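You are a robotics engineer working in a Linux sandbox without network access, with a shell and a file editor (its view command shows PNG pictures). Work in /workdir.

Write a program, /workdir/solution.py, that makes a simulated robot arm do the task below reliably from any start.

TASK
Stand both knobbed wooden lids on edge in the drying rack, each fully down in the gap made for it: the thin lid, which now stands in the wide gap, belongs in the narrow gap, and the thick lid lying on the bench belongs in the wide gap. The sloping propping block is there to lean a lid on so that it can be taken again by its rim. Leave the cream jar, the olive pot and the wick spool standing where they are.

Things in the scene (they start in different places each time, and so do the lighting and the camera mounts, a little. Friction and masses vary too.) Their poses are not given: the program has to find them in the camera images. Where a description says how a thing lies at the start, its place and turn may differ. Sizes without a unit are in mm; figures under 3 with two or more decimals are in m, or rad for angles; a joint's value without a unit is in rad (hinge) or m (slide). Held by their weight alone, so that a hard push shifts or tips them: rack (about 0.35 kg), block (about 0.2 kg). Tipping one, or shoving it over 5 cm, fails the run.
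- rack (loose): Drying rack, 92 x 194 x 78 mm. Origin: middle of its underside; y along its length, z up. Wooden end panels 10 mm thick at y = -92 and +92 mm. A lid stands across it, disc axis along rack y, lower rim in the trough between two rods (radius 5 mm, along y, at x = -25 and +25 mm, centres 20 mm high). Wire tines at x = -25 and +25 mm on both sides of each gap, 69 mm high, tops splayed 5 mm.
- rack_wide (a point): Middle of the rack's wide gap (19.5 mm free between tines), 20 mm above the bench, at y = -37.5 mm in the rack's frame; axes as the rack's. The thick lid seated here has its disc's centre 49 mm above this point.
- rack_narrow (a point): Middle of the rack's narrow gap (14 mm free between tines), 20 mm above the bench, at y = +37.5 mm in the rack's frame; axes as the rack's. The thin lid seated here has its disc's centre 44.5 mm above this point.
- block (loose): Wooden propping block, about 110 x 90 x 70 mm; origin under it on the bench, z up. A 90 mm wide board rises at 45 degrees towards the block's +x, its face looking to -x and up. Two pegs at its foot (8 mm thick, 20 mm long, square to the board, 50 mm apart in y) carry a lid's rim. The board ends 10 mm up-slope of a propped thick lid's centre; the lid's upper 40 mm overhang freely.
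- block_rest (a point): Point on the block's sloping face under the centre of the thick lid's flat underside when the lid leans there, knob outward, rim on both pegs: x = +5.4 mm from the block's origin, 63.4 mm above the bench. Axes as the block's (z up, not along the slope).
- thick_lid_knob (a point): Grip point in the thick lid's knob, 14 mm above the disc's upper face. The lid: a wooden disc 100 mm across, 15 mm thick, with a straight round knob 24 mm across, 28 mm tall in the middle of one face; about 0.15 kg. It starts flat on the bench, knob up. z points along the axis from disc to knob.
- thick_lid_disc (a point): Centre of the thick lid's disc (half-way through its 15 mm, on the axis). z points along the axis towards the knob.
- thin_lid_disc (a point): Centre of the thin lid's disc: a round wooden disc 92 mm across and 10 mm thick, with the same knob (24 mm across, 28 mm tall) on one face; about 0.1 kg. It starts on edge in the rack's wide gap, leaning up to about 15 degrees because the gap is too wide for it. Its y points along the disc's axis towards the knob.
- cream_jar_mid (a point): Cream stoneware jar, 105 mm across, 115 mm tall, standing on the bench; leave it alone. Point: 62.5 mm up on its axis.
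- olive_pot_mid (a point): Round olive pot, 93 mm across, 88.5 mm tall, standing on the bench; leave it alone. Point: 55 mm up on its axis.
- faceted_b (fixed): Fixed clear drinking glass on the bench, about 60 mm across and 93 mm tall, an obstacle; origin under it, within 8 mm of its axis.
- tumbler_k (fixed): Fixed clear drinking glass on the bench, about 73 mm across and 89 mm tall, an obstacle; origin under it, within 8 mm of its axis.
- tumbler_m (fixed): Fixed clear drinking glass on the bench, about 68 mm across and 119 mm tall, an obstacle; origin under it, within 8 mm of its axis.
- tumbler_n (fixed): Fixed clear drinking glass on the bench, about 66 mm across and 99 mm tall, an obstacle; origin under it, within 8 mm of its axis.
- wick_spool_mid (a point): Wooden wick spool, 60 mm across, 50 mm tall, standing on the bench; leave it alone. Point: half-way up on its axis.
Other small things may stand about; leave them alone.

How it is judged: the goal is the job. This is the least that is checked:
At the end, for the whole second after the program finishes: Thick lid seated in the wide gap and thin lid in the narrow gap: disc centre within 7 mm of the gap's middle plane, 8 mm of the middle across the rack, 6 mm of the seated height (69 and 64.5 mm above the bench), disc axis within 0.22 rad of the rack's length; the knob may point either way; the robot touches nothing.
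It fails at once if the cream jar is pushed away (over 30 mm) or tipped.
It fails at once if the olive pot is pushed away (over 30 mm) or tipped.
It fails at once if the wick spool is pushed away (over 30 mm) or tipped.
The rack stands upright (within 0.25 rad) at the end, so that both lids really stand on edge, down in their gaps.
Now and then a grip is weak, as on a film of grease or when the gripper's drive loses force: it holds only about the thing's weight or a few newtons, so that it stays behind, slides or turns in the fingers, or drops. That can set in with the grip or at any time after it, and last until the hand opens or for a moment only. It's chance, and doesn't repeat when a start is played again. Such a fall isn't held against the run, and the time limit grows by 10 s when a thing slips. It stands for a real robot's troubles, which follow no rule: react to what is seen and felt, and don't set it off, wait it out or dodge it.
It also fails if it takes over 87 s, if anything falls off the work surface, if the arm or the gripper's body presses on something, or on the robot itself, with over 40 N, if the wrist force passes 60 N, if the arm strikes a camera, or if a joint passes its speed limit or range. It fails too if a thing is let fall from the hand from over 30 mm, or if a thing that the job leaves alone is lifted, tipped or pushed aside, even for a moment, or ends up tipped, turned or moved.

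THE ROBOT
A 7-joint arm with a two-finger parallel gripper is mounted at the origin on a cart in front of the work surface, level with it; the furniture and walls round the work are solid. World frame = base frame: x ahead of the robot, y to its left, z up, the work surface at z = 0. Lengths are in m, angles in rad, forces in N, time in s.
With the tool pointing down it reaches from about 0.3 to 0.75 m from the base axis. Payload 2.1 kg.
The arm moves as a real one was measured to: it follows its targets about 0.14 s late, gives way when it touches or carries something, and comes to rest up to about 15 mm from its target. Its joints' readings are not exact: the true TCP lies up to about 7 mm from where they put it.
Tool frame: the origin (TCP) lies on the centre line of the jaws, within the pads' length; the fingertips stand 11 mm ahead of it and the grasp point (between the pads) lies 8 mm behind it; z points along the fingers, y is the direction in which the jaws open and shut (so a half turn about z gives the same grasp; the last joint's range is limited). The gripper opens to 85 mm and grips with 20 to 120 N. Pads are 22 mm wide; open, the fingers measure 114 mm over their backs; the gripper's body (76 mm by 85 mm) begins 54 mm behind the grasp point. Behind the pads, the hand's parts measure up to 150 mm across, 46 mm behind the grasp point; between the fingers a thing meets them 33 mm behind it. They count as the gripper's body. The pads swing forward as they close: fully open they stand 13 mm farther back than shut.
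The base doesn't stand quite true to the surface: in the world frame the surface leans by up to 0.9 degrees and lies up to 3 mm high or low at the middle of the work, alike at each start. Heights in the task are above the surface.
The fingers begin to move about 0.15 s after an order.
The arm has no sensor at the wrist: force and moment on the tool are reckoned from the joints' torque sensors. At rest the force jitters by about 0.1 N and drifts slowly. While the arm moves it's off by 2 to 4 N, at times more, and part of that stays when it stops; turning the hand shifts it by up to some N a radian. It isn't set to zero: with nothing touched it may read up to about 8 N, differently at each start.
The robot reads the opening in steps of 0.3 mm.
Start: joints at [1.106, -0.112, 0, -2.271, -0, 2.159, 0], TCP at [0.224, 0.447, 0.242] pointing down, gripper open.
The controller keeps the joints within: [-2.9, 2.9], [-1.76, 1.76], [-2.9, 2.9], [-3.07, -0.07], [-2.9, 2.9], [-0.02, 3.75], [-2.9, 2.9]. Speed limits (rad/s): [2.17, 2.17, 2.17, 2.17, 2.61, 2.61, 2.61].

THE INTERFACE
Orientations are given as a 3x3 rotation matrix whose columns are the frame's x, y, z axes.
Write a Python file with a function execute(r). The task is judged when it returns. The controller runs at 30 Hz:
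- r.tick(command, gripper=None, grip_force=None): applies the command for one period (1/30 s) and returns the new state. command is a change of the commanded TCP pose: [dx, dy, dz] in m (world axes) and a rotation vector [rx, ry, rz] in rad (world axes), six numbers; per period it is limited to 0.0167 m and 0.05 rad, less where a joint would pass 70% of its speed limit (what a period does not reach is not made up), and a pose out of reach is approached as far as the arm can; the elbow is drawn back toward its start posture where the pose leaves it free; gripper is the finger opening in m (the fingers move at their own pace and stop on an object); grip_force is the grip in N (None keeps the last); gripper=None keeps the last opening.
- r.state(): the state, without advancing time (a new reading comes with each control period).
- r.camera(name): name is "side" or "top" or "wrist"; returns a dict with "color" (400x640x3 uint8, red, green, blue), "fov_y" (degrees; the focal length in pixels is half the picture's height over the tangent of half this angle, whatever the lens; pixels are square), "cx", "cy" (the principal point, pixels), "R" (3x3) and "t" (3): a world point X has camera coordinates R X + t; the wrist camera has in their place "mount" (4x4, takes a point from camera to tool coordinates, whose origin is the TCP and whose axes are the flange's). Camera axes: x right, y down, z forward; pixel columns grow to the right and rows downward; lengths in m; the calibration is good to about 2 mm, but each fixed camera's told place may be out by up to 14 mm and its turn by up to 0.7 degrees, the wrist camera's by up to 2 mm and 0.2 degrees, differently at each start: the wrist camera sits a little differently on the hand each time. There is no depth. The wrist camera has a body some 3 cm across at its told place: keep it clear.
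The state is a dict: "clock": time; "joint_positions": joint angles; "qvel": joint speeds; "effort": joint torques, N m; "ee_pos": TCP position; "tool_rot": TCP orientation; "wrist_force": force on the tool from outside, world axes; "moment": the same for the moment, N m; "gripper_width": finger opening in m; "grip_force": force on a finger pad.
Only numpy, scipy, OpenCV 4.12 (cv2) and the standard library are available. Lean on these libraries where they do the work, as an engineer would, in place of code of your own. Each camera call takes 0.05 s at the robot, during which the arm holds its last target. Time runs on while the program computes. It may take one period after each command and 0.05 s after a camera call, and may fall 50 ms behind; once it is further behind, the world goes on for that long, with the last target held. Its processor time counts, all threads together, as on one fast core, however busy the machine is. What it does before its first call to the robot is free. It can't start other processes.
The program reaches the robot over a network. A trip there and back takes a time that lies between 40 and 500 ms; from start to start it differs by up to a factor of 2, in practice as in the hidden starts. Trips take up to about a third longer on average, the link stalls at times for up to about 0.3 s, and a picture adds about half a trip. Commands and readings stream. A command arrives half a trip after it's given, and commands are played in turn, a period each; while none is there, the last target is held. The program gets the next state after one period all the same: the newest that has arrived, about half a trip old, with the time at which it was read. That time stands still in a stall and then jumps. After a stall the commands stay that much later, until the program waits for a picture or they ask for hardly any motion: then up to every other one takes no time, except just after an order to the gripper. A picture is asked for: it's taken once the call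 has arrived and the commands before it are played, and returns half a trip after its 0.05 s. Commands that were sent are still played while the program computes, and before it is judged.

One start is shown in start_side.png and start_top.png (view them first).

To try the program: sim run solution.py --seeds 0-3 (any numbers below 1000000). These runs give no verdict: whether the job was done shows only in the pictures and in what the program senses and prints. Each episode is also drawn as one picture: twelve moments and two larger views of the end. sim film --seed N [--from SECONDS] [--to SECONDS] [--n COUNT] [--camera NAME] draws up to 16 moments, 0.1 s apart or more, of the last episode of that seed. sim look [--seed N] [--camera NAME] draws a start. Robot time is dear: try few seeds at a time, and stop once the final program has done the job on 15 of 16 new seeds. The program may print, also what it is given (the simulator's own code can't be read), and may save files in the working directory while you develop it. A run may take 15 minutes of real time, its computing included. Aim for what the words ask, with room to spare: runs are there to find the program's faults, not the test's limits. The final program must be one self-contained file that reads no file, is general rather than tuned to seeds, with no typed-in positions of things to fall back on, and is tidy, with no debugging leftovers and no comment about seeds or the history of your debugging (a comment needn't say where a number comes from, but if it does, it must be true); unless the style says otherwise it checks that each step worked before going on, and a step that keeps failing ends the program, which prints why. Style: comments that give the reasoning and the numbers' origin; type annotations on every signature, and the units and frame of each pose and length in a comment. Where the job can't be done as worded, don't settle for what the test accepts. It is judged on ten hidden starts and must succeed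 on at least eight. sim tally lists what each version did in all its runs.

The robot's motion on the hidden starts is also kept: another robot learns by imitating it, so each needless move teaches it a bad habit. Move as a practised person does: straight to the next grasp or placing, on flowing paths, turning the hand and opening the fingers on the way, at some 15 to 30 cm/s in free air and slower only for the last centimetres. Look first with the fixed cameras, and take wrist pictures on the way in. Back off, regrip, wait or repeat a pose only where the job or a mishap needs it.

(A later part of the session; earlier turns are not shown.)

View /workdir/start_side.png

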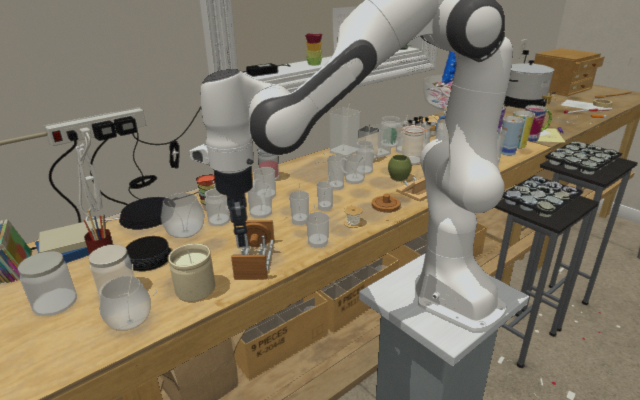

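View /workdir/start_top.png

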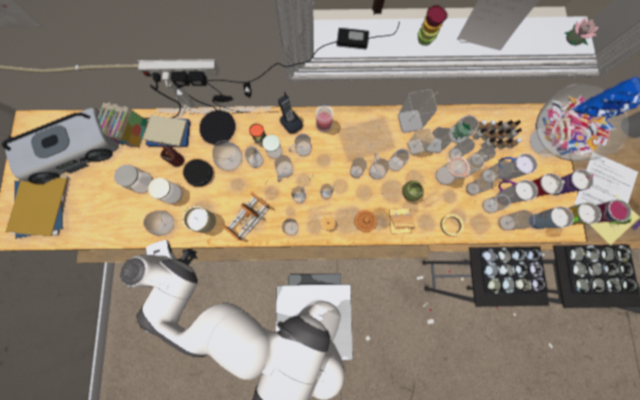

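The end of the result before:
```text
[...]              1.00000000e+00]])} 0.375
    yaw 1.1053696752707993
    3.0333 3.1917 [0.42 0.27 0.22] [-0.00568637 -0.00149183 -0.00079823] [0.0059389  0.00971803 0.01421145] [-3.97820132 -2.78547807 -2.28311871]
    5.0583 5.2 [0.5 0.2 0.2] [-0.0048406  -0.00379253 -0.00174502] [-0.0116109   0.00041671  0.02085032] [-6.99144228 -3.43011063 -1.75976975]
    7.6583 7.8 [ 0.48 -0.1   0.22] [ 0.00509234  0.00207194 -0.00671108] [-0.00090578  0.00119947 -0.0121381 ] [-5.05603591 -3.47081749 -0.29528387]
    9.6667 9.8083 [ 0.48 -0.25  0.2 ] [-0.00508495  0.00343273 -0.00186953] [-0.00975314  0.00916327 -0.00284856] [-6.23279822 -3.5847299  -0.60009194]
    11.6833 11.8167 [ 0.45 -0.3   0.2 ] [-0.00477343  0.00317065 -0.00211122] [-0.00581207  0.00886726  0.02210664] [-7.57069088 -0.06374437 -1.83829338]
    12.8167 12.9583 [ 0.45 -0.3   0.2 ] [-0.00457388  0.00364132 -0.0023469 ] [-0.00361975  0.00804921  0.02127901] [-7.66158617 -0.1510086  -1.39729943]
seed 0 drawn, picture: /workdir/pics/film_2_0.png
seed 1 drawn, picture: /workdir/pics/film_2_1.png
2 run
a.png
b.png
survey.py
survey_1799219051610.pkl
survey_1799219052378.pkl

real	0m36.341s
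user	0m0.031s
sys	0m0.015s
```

```bash
cd /workdir; cat > dev/v.py <<'EOF'
import pickle,glob,cv2,numpy as np
for k,f in enumerate(sorted(glob.glob('dev/survey_*.pkl'))):
    log,pics=pickle.load(open(f,'rb'))
    w=[cv2.resize(c['color'][...,::-1],None,fx=1.4,fy=1.4,interpolation=cv2.INTER_CUBIC) for n,c,s in pics if n=='wrist'][1:]
    cv2.imwrite(f'dev/w{k}.png',np.vstack([np.hstack(w[i:i+2]) for i in range(0,6,2)]))
EOF
python3 dev/v.py
```

View /workdir/dev/w0.png

View /workdir/dev/w1.png

View /workdir/pics/film_2_0.png

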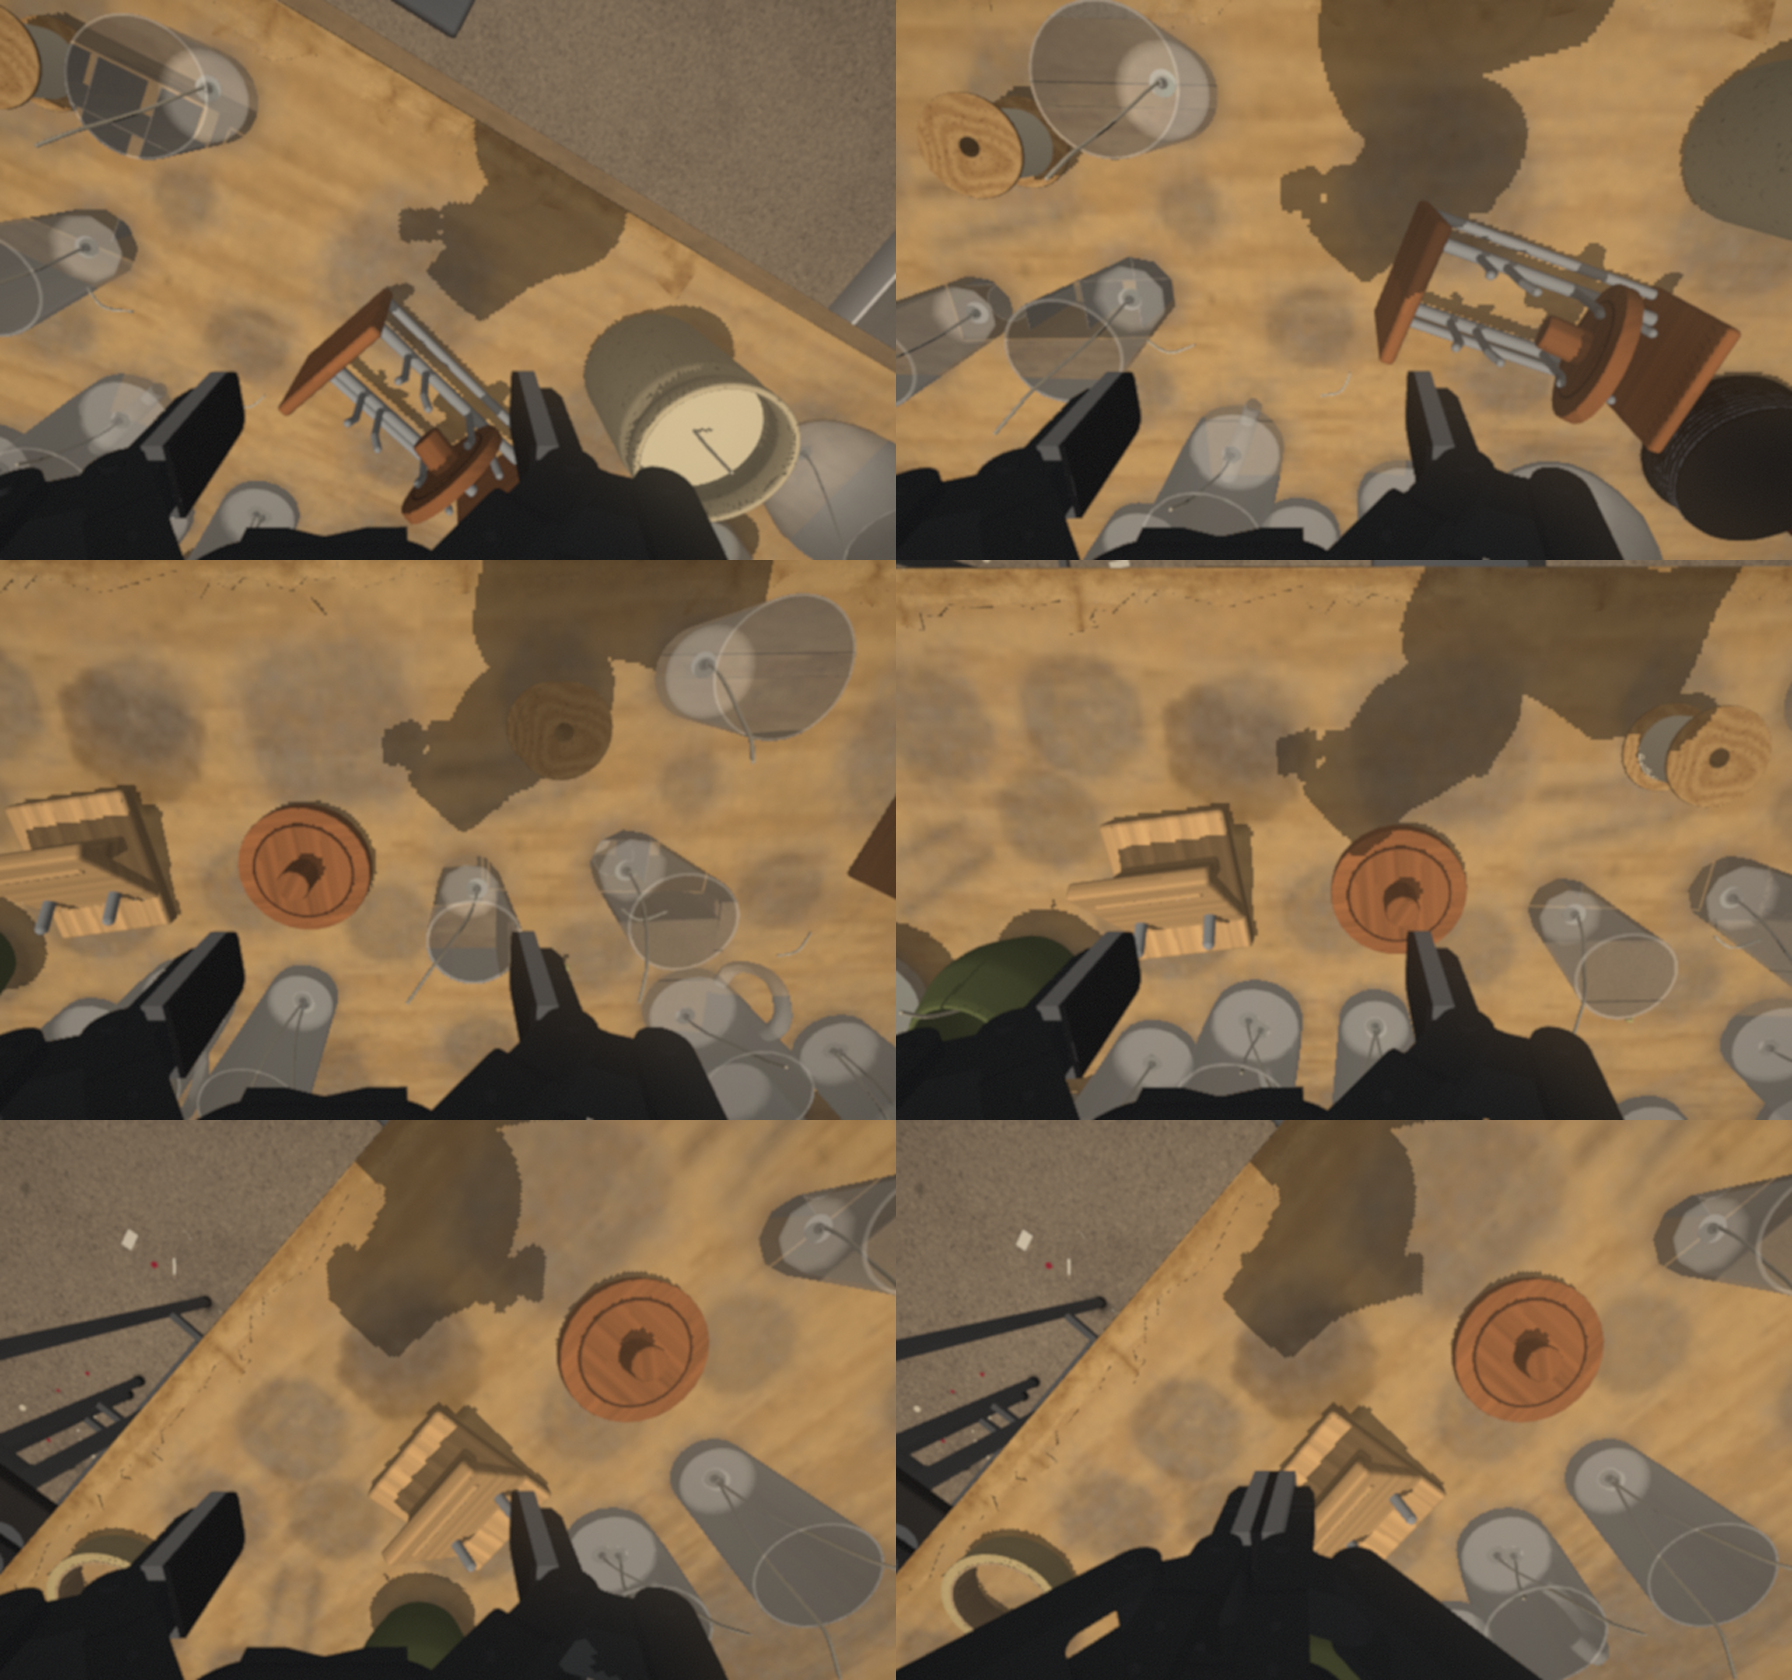

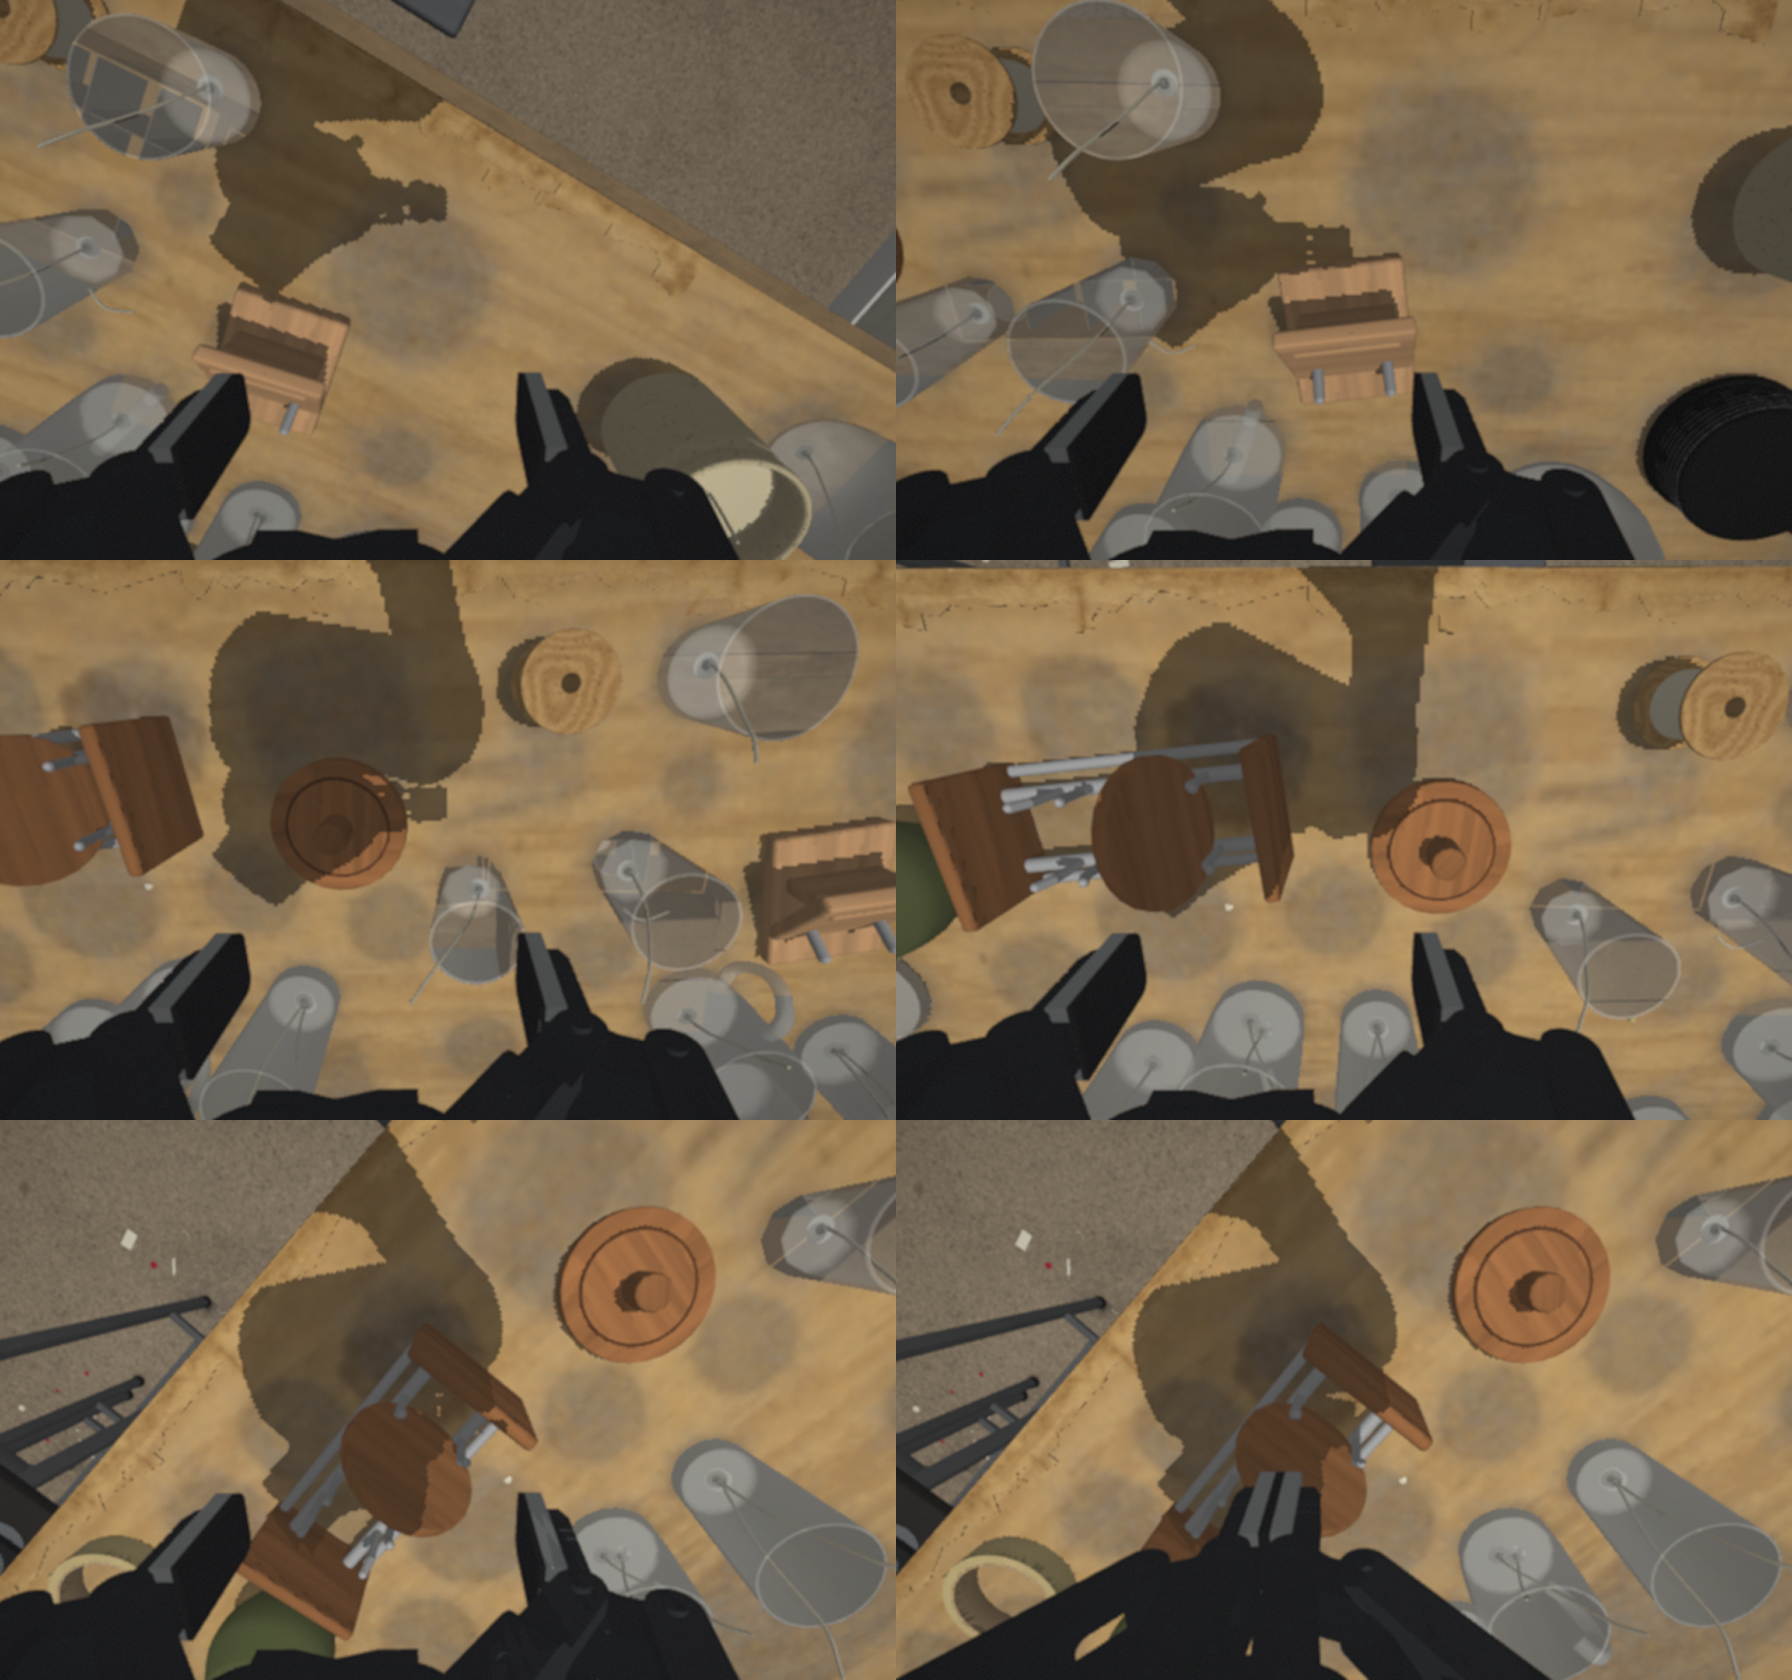

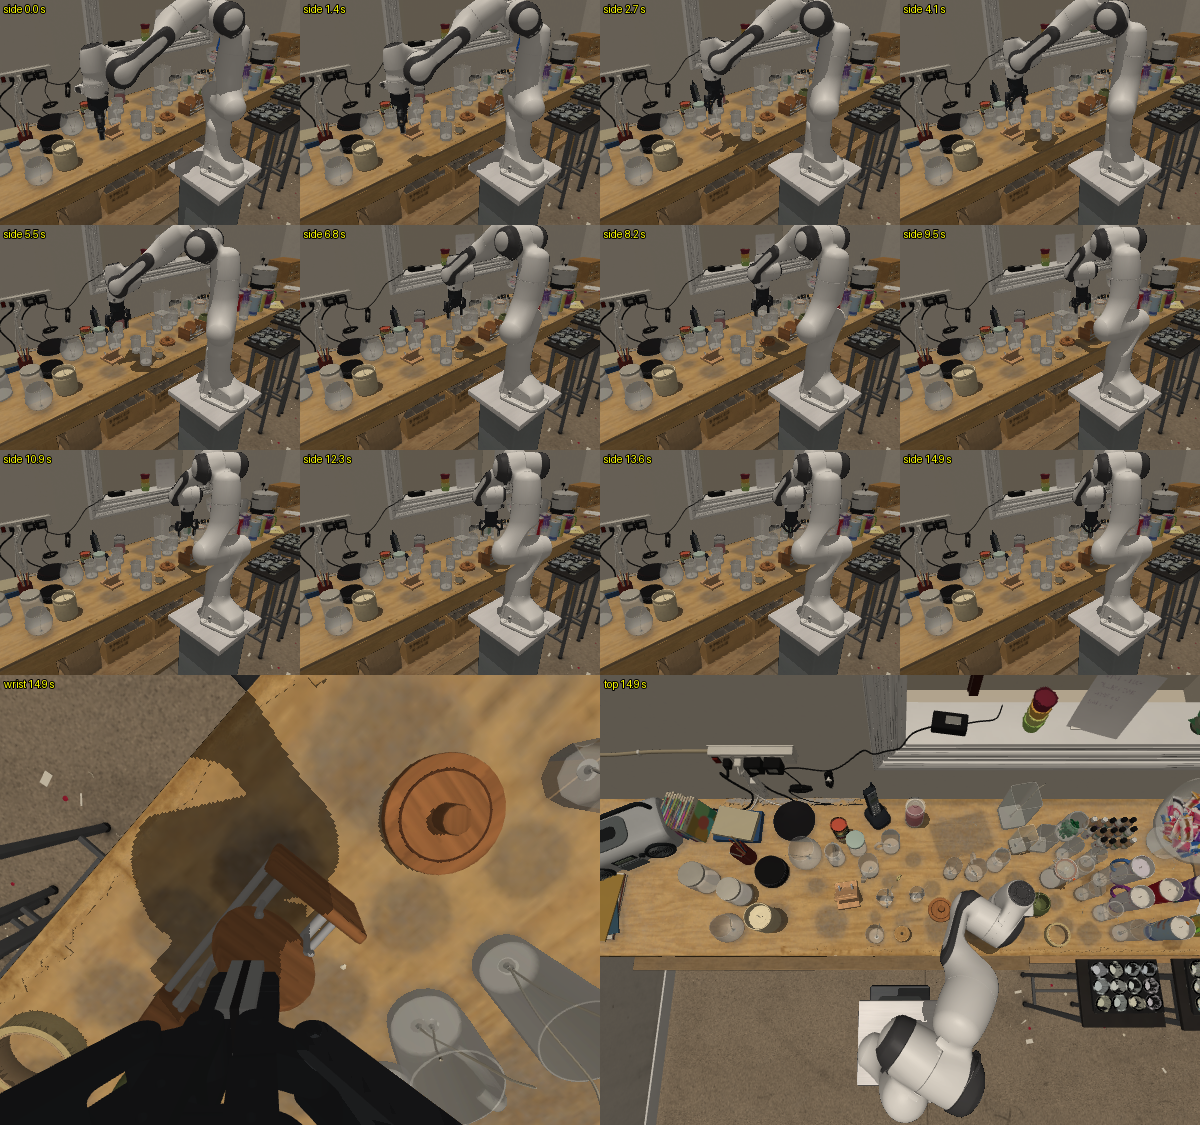

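```bash
cd /workdir; cat > dev/kin.py <<'EOF'
import numpy as np
from scipy.spatial.transform import Rotation as Rot
DH=[(0,.333,0),(0,0,-np.pi/2),(0,.316,np.pi/2),(.0825,0,np.pi/2),(-.0825,.384,-np.pi/2),(0,0,np.pi/2),(.088,0,np.pi/2)]
def frames(q):
    T=np.eye(4);out=[]
    for (a,d,al),t in zip(DH,q):
        ca,sa,c,s=np.cos(al),np.sin(al),np.cos(t),np.sin(t)
        T=T@np.array([[c,-s,0,a],[s*ca,c*ca,-sa,-d*sa],[s*sa,c*sa,ca,d*ca],[0,0,0,1]]);out.append(T)
    return out
EOF
cat > dev/v.py <<'EOF'
import pickle,glob,cv2,numpy as np,sys
sys.path.insert(0,'dev');from kin import *
np.set_printoptions(precision=4,suppress=True,linewidth=200)
log,pics=pickle.load(open(sorted(glob.glob('dev/survey_*.pkl'))[1],'rb'))
for p,R,s in log[::60]:
    T=frames(s['joint_positions'])[-1];print(T[:3,:3].T@(s['ee_pos']-T[:3,3]),Rot.from_matrix(T[:3,:3].T@s['tool_rot']).as_rotvec(),s['joint_positions'])
for i,(p,R,s) in enumerate(log):
    if i%3==0 and i<215 or i>345:print(i,round(s['clock'],3),p*1e3,(s['ee_pos']-p)*1e3,Rot.from_matrix(s['tool_rot']@R.T).as_rotvec(),s['wrist_force'].round(1),round(s['gripper_width'],4),s['grip_force'])
EOF
python3 dev/v.py; python3 -c "import matplotlib"
```

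```text
[-0.     -0.      0.2694] [ 0. -0. -0.] [ 1.106  -0.1109 -0.0007 -2.2701  0.      2.1592 -0.    ]
[-0.     -0.      0.2694] [ 0. -0. -0.] [ 0.7863 -0.1017 -0.2102 -2.3177 -0.0082  2.2132  0.06  ]
[-0.     -0.      0.2694] [ 0. -0. -0.] [ 0.5683  0.0393 -0.1895 -2.213  -0.0054  2.2464  0.3531]
[ 0.     -0.      0.2694] [ 0.  0. -0.] [ 0.205  -0.0895 -0.3139 -2.3251 -0.0307  2.2369 -0.0713]
[ 0.     -0.      0.2694] [ 0.  0. -0.] [-0.1348 -0.0148 -0.2935 -2.2588 -0.0163  2.2452 -0.4125]
[-0.     -0.      0.2694] [ 0. -0.  0.] [-0.3583  0.0487 -0.2174 -2.202  -0.0015  2.2459  0.119 ]
0 0.475 [224.484  446.971  242.2629] [ 0.0051  0.0311 -0.0078] [ 0.0001 -0.      0.0001] [ 2.2  2.4 -4.2] 0.0853 0.0
3 0.575 [224.9981 446.5057 242.2043] [-0.5373  0.4861  0.0369] [0.     0.     0.0017] [ 2.2  2.5 -4.3] 0.0853 0.0
6 0.675 [227.062  444.6375 241.9693] [-2.5375  2.3205  0.3005] [0.0001 0.     0.0079] [ 2.1  2.6 -4.2] 0.0853 0.0
9 0.775 [231.4151 440.6973 241.4736] [-6.4707  6.0532  0.811 ] [0.0001 0.0001 0.0204] [ 2.   2.8 -4.3] 0.0853 0.0
12 0.883 [238.4593 434.3213 240.6715] [-11.9067  11.6167   1.5795] [0.0003 0.0004 0.0386] [ 1.9  2.7 -3.7] 0.0853 0.0
15 0.975 [248.3035 425.4108 239.5506] [-18.9123  18.6765   2.3019] [-0.0001  0.0016  0.0621] [ 2.2  3.1 -4. ] 0.0853 0.0
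18 1.083 [260.8071 414.0932 238.1269] [-25.1521  25.2467   2.3257] [-0.0022  0.0042  0.0852] [ 2.1  3.1 -4.1] 0.0853 0.0
21 1.175 [275.6243 400.6815 236.4397] [-31.4257  31.977    2.123 ] [-0.0048  0.0075  0.1091] [ 2.3  3.1 -4.4] 0.0853 0.0
24 1.283 [292.2479 385.6347 234.5468] [-34.3807  36.3198   1.211 ] [-0.0076  0.0121  0.1232] [ 2.4  2.7 -3.4] 0.0853 0.0
27 1.383 [310.0534 369.518  232.5193] [-36.7492  40.4587   0.3532] [-0.008   0.0157  0.1347] [ 2.6  3.7 -5.3] 0.0853 0.0
30 1.492 [328.3432 352.963  230.4367] [-36.2545  41.7016  -0.6915] [-0.007   0.0191  0.1367] [ 3.6  3.1 -5.2] 0.0853 0.0
33 1.583 [346.3901 336.6279 228.3818] [-37.4614  43.4374  -1.0047] [-0.0059  0.0208  0.1429] [ 3.6  3.1 -4.8] 0.0853 0.0
36 1.683 [363.4816 321.1576 226.4356] [-35.8262  41.8812  -1.0544] [-0.0045  0.021   0.1398] [ 4.3  3.3 -5.6] 0.0853 0.0
39 1.783 [378.9639 307.1437 224.6727] [-33.2737  38.452   -0.6481] [-0.0025  0.0205  0.1318] [ 5.1  2.6 -5.6] 0.0853 0.0
42 1.883 [392.286  295.0853 223.1557] [-30.0024  33.5292   0.2185] [0.0002 0.0194 0.1197] [ 5.8  1.9 -6. ] 0.0853 0.0
45 1.983 [403.0433 285.3483 221.9308] [-26.1653  27.6664   1.4765] [0.0037 0.0179 0.1041] [ 7.   2.3 -5.6] 0.0853 0.0
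48 2.083 [411.022  278.1264 221.0223] [-22.0078  21.0434   2.5075] [0.007  0.0161 0.086 ] [ 5.8  1.4 -6.1] 0.0853 0.0
51 2.183 [416.2428 273.4008 220.4278] [-17.7132  14.3892   2.962 ] [0.0094 0.0143 0.067 ] [ 6.3  1.6 -6.2] 0.0853 0.0
54 2.283 [419.0052 270.9004 220.1133] [-13.4309   8.2874   2.4363] [0.0104 0.0129 0.0487] [ 5.   1.8 -5.4] 0.0853 0.0
57 2.392 [419.9312 270.0623 220.0078] [-9.4328  3.0252  1.1147] [0.0102 0.0122 0.0318] [ 5.4  0.9 -6.3] 0.0853 0.0
60 2.483 [420. 270. 220.] [-7.1037  0.0995 -0.0368] [0.0096 0.0121 0.0222] [ 5.7  0.7 -6.3] 0.0853 0.0
63 2.583 [420. 270. 220.] [-5.855  -1.5016 -0.866 ] [0.009  0.0122 0.0167] [ 6.3  0.7 -6. ] 0.0853 0.0
66 2.683 [420. 270. 220.] [-5.5807 -1.7831 -1.13  ] [0.0085 0.0121 0.0148] [ 6.2  0.7 -6. ] 0.0853 0.0
69 2.775 [420. 270. 220.] [-5.7891 -1.5204 -1.1377] [0.008  0.0119 0.0146] [ 6.1  0.8 -6. ] 0.0853 0.0
72 2.883 [420. 270. 220.] [-5.9556 -1.2077 -1.0829] [0.0076 0.0114 0.0147] [ 6.1  0.7 -5.9] 0.0853 0.0
75 2.983 [420. 270. 220.] [-5.9858 -1.1113 -0.9934] [0.0071 0.0109 0.015 ] [ 6.3  0.8 -5.9] 0.0853 0.0
78 3.083 [420. 270. 220.] [-5.903  -1.2036 -0.9014] [0.0068 0.0105 0.0148] [ 6.6  0.7 -6. ] 0.0853 0.0
81 3.342 [420.126  269.8898 219.9685] [-5.7966 -1.4167 -0.78  ] [0.0058 0.0096 0.015 ] [ 6.5  0.6 -5.9] 0.0853 0.0
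84 3.458 [421.7216 268.4936 219.5696] [-7.3464 -0.0749 -0.3685] [0.0057 0.0094 0.025 ] [ 6.4  0.6 -5.8] 0.0853 0.0
87 3.558 [426.1129 264.6512 218.4718] [-11.6096   3.571    0.7177] [0.0056 0.0092 0.051 ] [ 6.2  0.8 -5.9] 0.0853 0.0
90 3.658 [433.6406 258.0645 216.5899] [-18.0514   8.989    2.4013] [0.0058 0.0084 0.0881] [ 6.2  0.6 -6.2] 0.0853 0.0
93 3.75 [443.8739 249.1103 214.0315] [-25.5874  14.8901   4.208 ] [0.0061 0.0073 0.13  ] [ 5.8  1.3 -6.7] 0.0853 0.0
96 3.858 [455.8419 238.6383 211.0395] [-31.2333  18.9583   5.7026] [0.0058 0.0056 0.1602] [ 5.7 -0.4 -5. ] 0.0853 0.0
99 3.958 [468.265  227.7681 207.9337] [-34.7729  21.4707   6.8585] [0.0048 0.0036 0.1803] [ 5.5  0.3 -4.7] 0.0853 0.0
102 4.05 [479.7865 217.6868 205.0534] [-36.0274  21.9229   7.3644] [0.0031 0.002  0.1894] [ 6.3  0.9 -4.9] 0.0853 0.0
105 4.158 [489.2039 209.4466 202.699 ] [-31.883   17.5075   6.4559] [0.0001 0.0005 0.1691] [ 7.9 -0.5 -4.6] 0.0853 0.0
108 4.258 [495.7006 203.762  201.0748] [-26.1825  11.7509   4.8394] [-0.0036 -0.0002  0.1402] [ 9.8 -2.7 -4.9] 0.0853 0.0
111 4.358 [499.0774 200.8073 200.2307] [-19.0773   5.1916   2.7257] [-0.0075 -0.0006  0.1027] [ 8.1 -3.2 -7. ] 0.0853 0.0
114 4.458 [499.9836 200.0144 200.0041] [-12.2292  -0.5862   0.5089] [-0.0105 -0.0002  0.0653] [ 9.  -3.6 -6. ] 0.0853 0.0
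117 4.55 [500. 200. 200.] [-7.8249 -3.8098 -1.0549] [-0.012   0.0005  0.0412] [ 8.8 -3.7 -5. ] 0.0853 0.0
120 4.642 [500. 200. 200.] [-5.4864 -5.0686 -1.856 ] [-0.0127  0.0007  0.0292] [ 8.1 -3.9 -5.1] 0.0853 0.0
123 4.758 [500. 200. 200.] [-4.6233 -5.0001 -1.9751] [-0.0129  0.0004  0.0235] [ 8.1 -3.6 -5.2] 0.0853 0.0
126 4.85 [500. 200. 200.] [-4.6894 -4.31   -1.8039] [-0.0126  0.0001  0.0222] [ 7.9 -3.7 -5. ] 0.0853 0.0
129 4.958 [500. 200. 200.] [-4.7906 -3.7356 -1.7122] [-0.0123 -0.0001  0.0218] [ 7.7 -3.4 -5.2] 0.0853 0.0
132 5.058 [500. 200. 200.] [-4.886  -3.5884 -1.782 ] [-0.0121  0.0001  0.0215] [ 7.8 -3.6 -5.2] 0.0853 0.0
135 5.158 [500. 200. 200.] [-4.8534 -3.6364 -1.7747] [-0.0119  0.0002  0.0213] [ 7.6 -3.7 -5.2] 0.0853 0.0
138 5.433 [499.9685 199.5275 200.0315] [-4.7643 -3.2504 -1.8005] [-0.0114  0.0003  0.0209] [ 7.7 -3.7 -5.2] 0.0853 0.0
141 5.525 [499.7693 196.5402 200.2307] [-4.5264 -0.3648 -2.0159] [-0.0114  0.0004  0.0207] [ 7.7 -3.8 -5.1] 0.0853 0.0
144 5.642 [499.2901 189.3519 200.7099] [-3.9667  6.5624 -2.4996] [-0.0114  0.0005  0.0203] [ 7.5 -3.5 -5.2] 0.0853 0.0
147 5.733 [498.4718 177.0767 201.5282] [-2.5974 17.4408 -3.3394] [-0.0113  0.0006  0.0174] [ 8.  -3.6 -4.7] 0.0853 0.0
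150 5.833 [497.301  159.5146 202.699 ] [ 0.18   30.7801 -4.5484] [-0.0112  0.0007  0.0088] [ 7.8 -2.4 -5.5] 0.0853 0.0
153 5.933 [495.8025 137.037  204.1975] [ 4.5021 45.3389 -6.1524] [-0.0113  0.001  -0.0009] [ 8.6 -2.9 -5.1] 0.0853 0.0
156 6.033 [494.0315 110.4729 205.9685] [ 9.2357 58.356  -8.9518] [-0.0121  0.0039 -0.005 ] [ 8.8 -1.4 -5.4] 0.0853 0.0
159 6.133 [492.0663  80.9938 207.9337] [ 12.9938  67.4578 -11.7586] [-0.0121  0.0082 -0.0076] [ 8.5 -2.1 -6.6] 0.0853 0.0
162 6.233 [490.  50. 210.] [ 15.5327  72.3093 -13.1633] [-0.0097  0.0114 -0.0103] [ 9.3 -3.6 -6. ] 0.0853 0.0
165 6.333 [487.9337  19.0062 212.0663] [ 16.9569  73.3546 -13.0273] [-0.0052  0.0119 -0.0129] [ 9.3 -2.1 -5.3] 0.0853 0.0
168 6.425 [485.9685 -10.4729 214.0315] [ 17.487   73.1423 -12.311 ] [-0.0026  0.0101 -0.0145] [ 8.3 -3.2 -4.3] 0.0853 0.0
171 6.533 [484.1975 -37.037  215.8025] [ 16.6259  64.4206 -10.7801] [-0.0006  0.0068 -0.0157] [ 8.5 -4.3 -4.9] 0.0853 0.0
174 6.633 [482.699  -59.5146 217.301 ] [14.9452 56.0438 -9.5671] [ 0.0011  0.005  -0.0166] [ 8.2 -3.4 -4.5] 0.0853 0.0
177 6.725 [481.5282 -77.0767 218.4718] [13.2511 48.0389 -8.6508] [ 0.0024  0.0037 -0.0171] [ 9.  -2.8 -5.4] 0.0853 0.0
180 6.833 [480.7099 -89.3519 219.2901] [11.1476 34.6283 -7.6494] [ 0.0038  0.0026 -0.0175] [ 7.8 -3.7 -5.9] 0.0853 0.0
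183 6.933 [480.2307 -96.5402 219.7693] [ 9.2226 23.4289 -7.3703] [ 0.0048  0.0015 -0.0176] [ 8.1 -3.1 -4.3] 0.0853 0.0
186 7.033 [480.0315 -99.5275 219.9685] [ 7.2948 13.5493 -7.5382] [ 0.0052  0.0013 -0.0173] [ 7.9 -4.5 -5.8] 0.0853 0.0
189 7.133 [ 480. -100.  220.] [ 5.8673  6.0587 -7.5756] [ 0.0052  0.0012 -0.017 ] [ 7.5 -3.1 -4.6] 0.0853 0.0
192 7.233 [ 480. -100.  220.] [ 5.0717  2.0967 -7.578 ] [ 0.0052  0.0012 -0.0168] [ 8.2 -2.7 -5.1] 0.0853 0.0
195 7.333 [ 480. -100.  220.] [ 4.964   1.2282 -7.4306] [ 0.0046  0.0009 -0.0161] [ 8.4 -2.8 -5.3] 0.0853 0.0
198 7.433 [ 480. -100.  220.] [ 5.109   1.9545 -7.3096] [ 0.0037  0.0009 -0.0144] [ 8.7 -2.9 -5.4] 0.0853 0.0
201 7.525 [ 480. -100.  220.] [ 5.2554  2.6212 -7.168 ] [ 0.0028  0.0009 -0.0127] [ 9.  -2.7 -5.3] 0.0853 0.0
204 7.625 [ 480. -100.  220.] [ 5.3143  2.87   -7.0452] [ 0.0019  0.0009 -0.012 ] [ 9.1 -2.6 -5.5] 0.0853 0.0
207 7.733 [ 480. -100.  220.] [ 5.2491  2.699  -6.9731] [ 0.001   0.0011 -0.0121] [ 9.2 -2.5 -5.5] 0.0853 0.0
210 8.008 [ 480.     -100.0308  219.9959] [ 5.1154  1.9959 -6.6752] [-0.0012  0.0011 -0.0121] [ 9.4 -2.5 -5.3] 0.0853 0.0
213 8.108 [ 480.     -101.7299  219.7693] [ 5.0807  3.5465 -6.4275] [-0.0014  0.0011 -0.0122] [ 9.6 -2.5 -5.4] 0.0853 0.0
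346 12.917 [ 450. -300.  200.] [-4.668   3.4734 -2.2795] [-0.0043  0.0082  0.0215] [  6.9 -10.2  -6.2] 0.0 0.0
347 12.95 [ 450. -300.  200.] [-4.6301  3.5225 -2.2395] [-0.0042  0.0081  0.0216] [  7.  -10.2  -6.2] 0.0 0.0
348 12.975 [ 450. -300.  200.] [-4.6499  3.5182 -2.2445] [-0.0042  0.0081  0.0215] [  7.  -10.2  -6.2] 0.0 0.0
349 13.008 [ 450. -300.  200.] [-4.6222  3.5143 -2.2368] [-0.0042  0.008   0.0215] [  7.1 -10.3  -6.1] 0.0 0.0
350 13.05 [ 450. -300.  200.] [-4.6542  3.5091 -2.2726] [-0.004   0.008   0.0212] [  7.  -10.2  -6.1] 0.0 0.0
351 13.083 [ 450. -300.  200.] [-4.6278  3.5598 -2.2914] [-0.0039  0.008   0.0213] [  7.1 -10.2  -6. ] 0.0 0.0
Traceback (most recent call last):
  File "<string>", line 1, in <module>
    import matplotlib
ModuleNotFoundError: No module named 'matplotlib'
```

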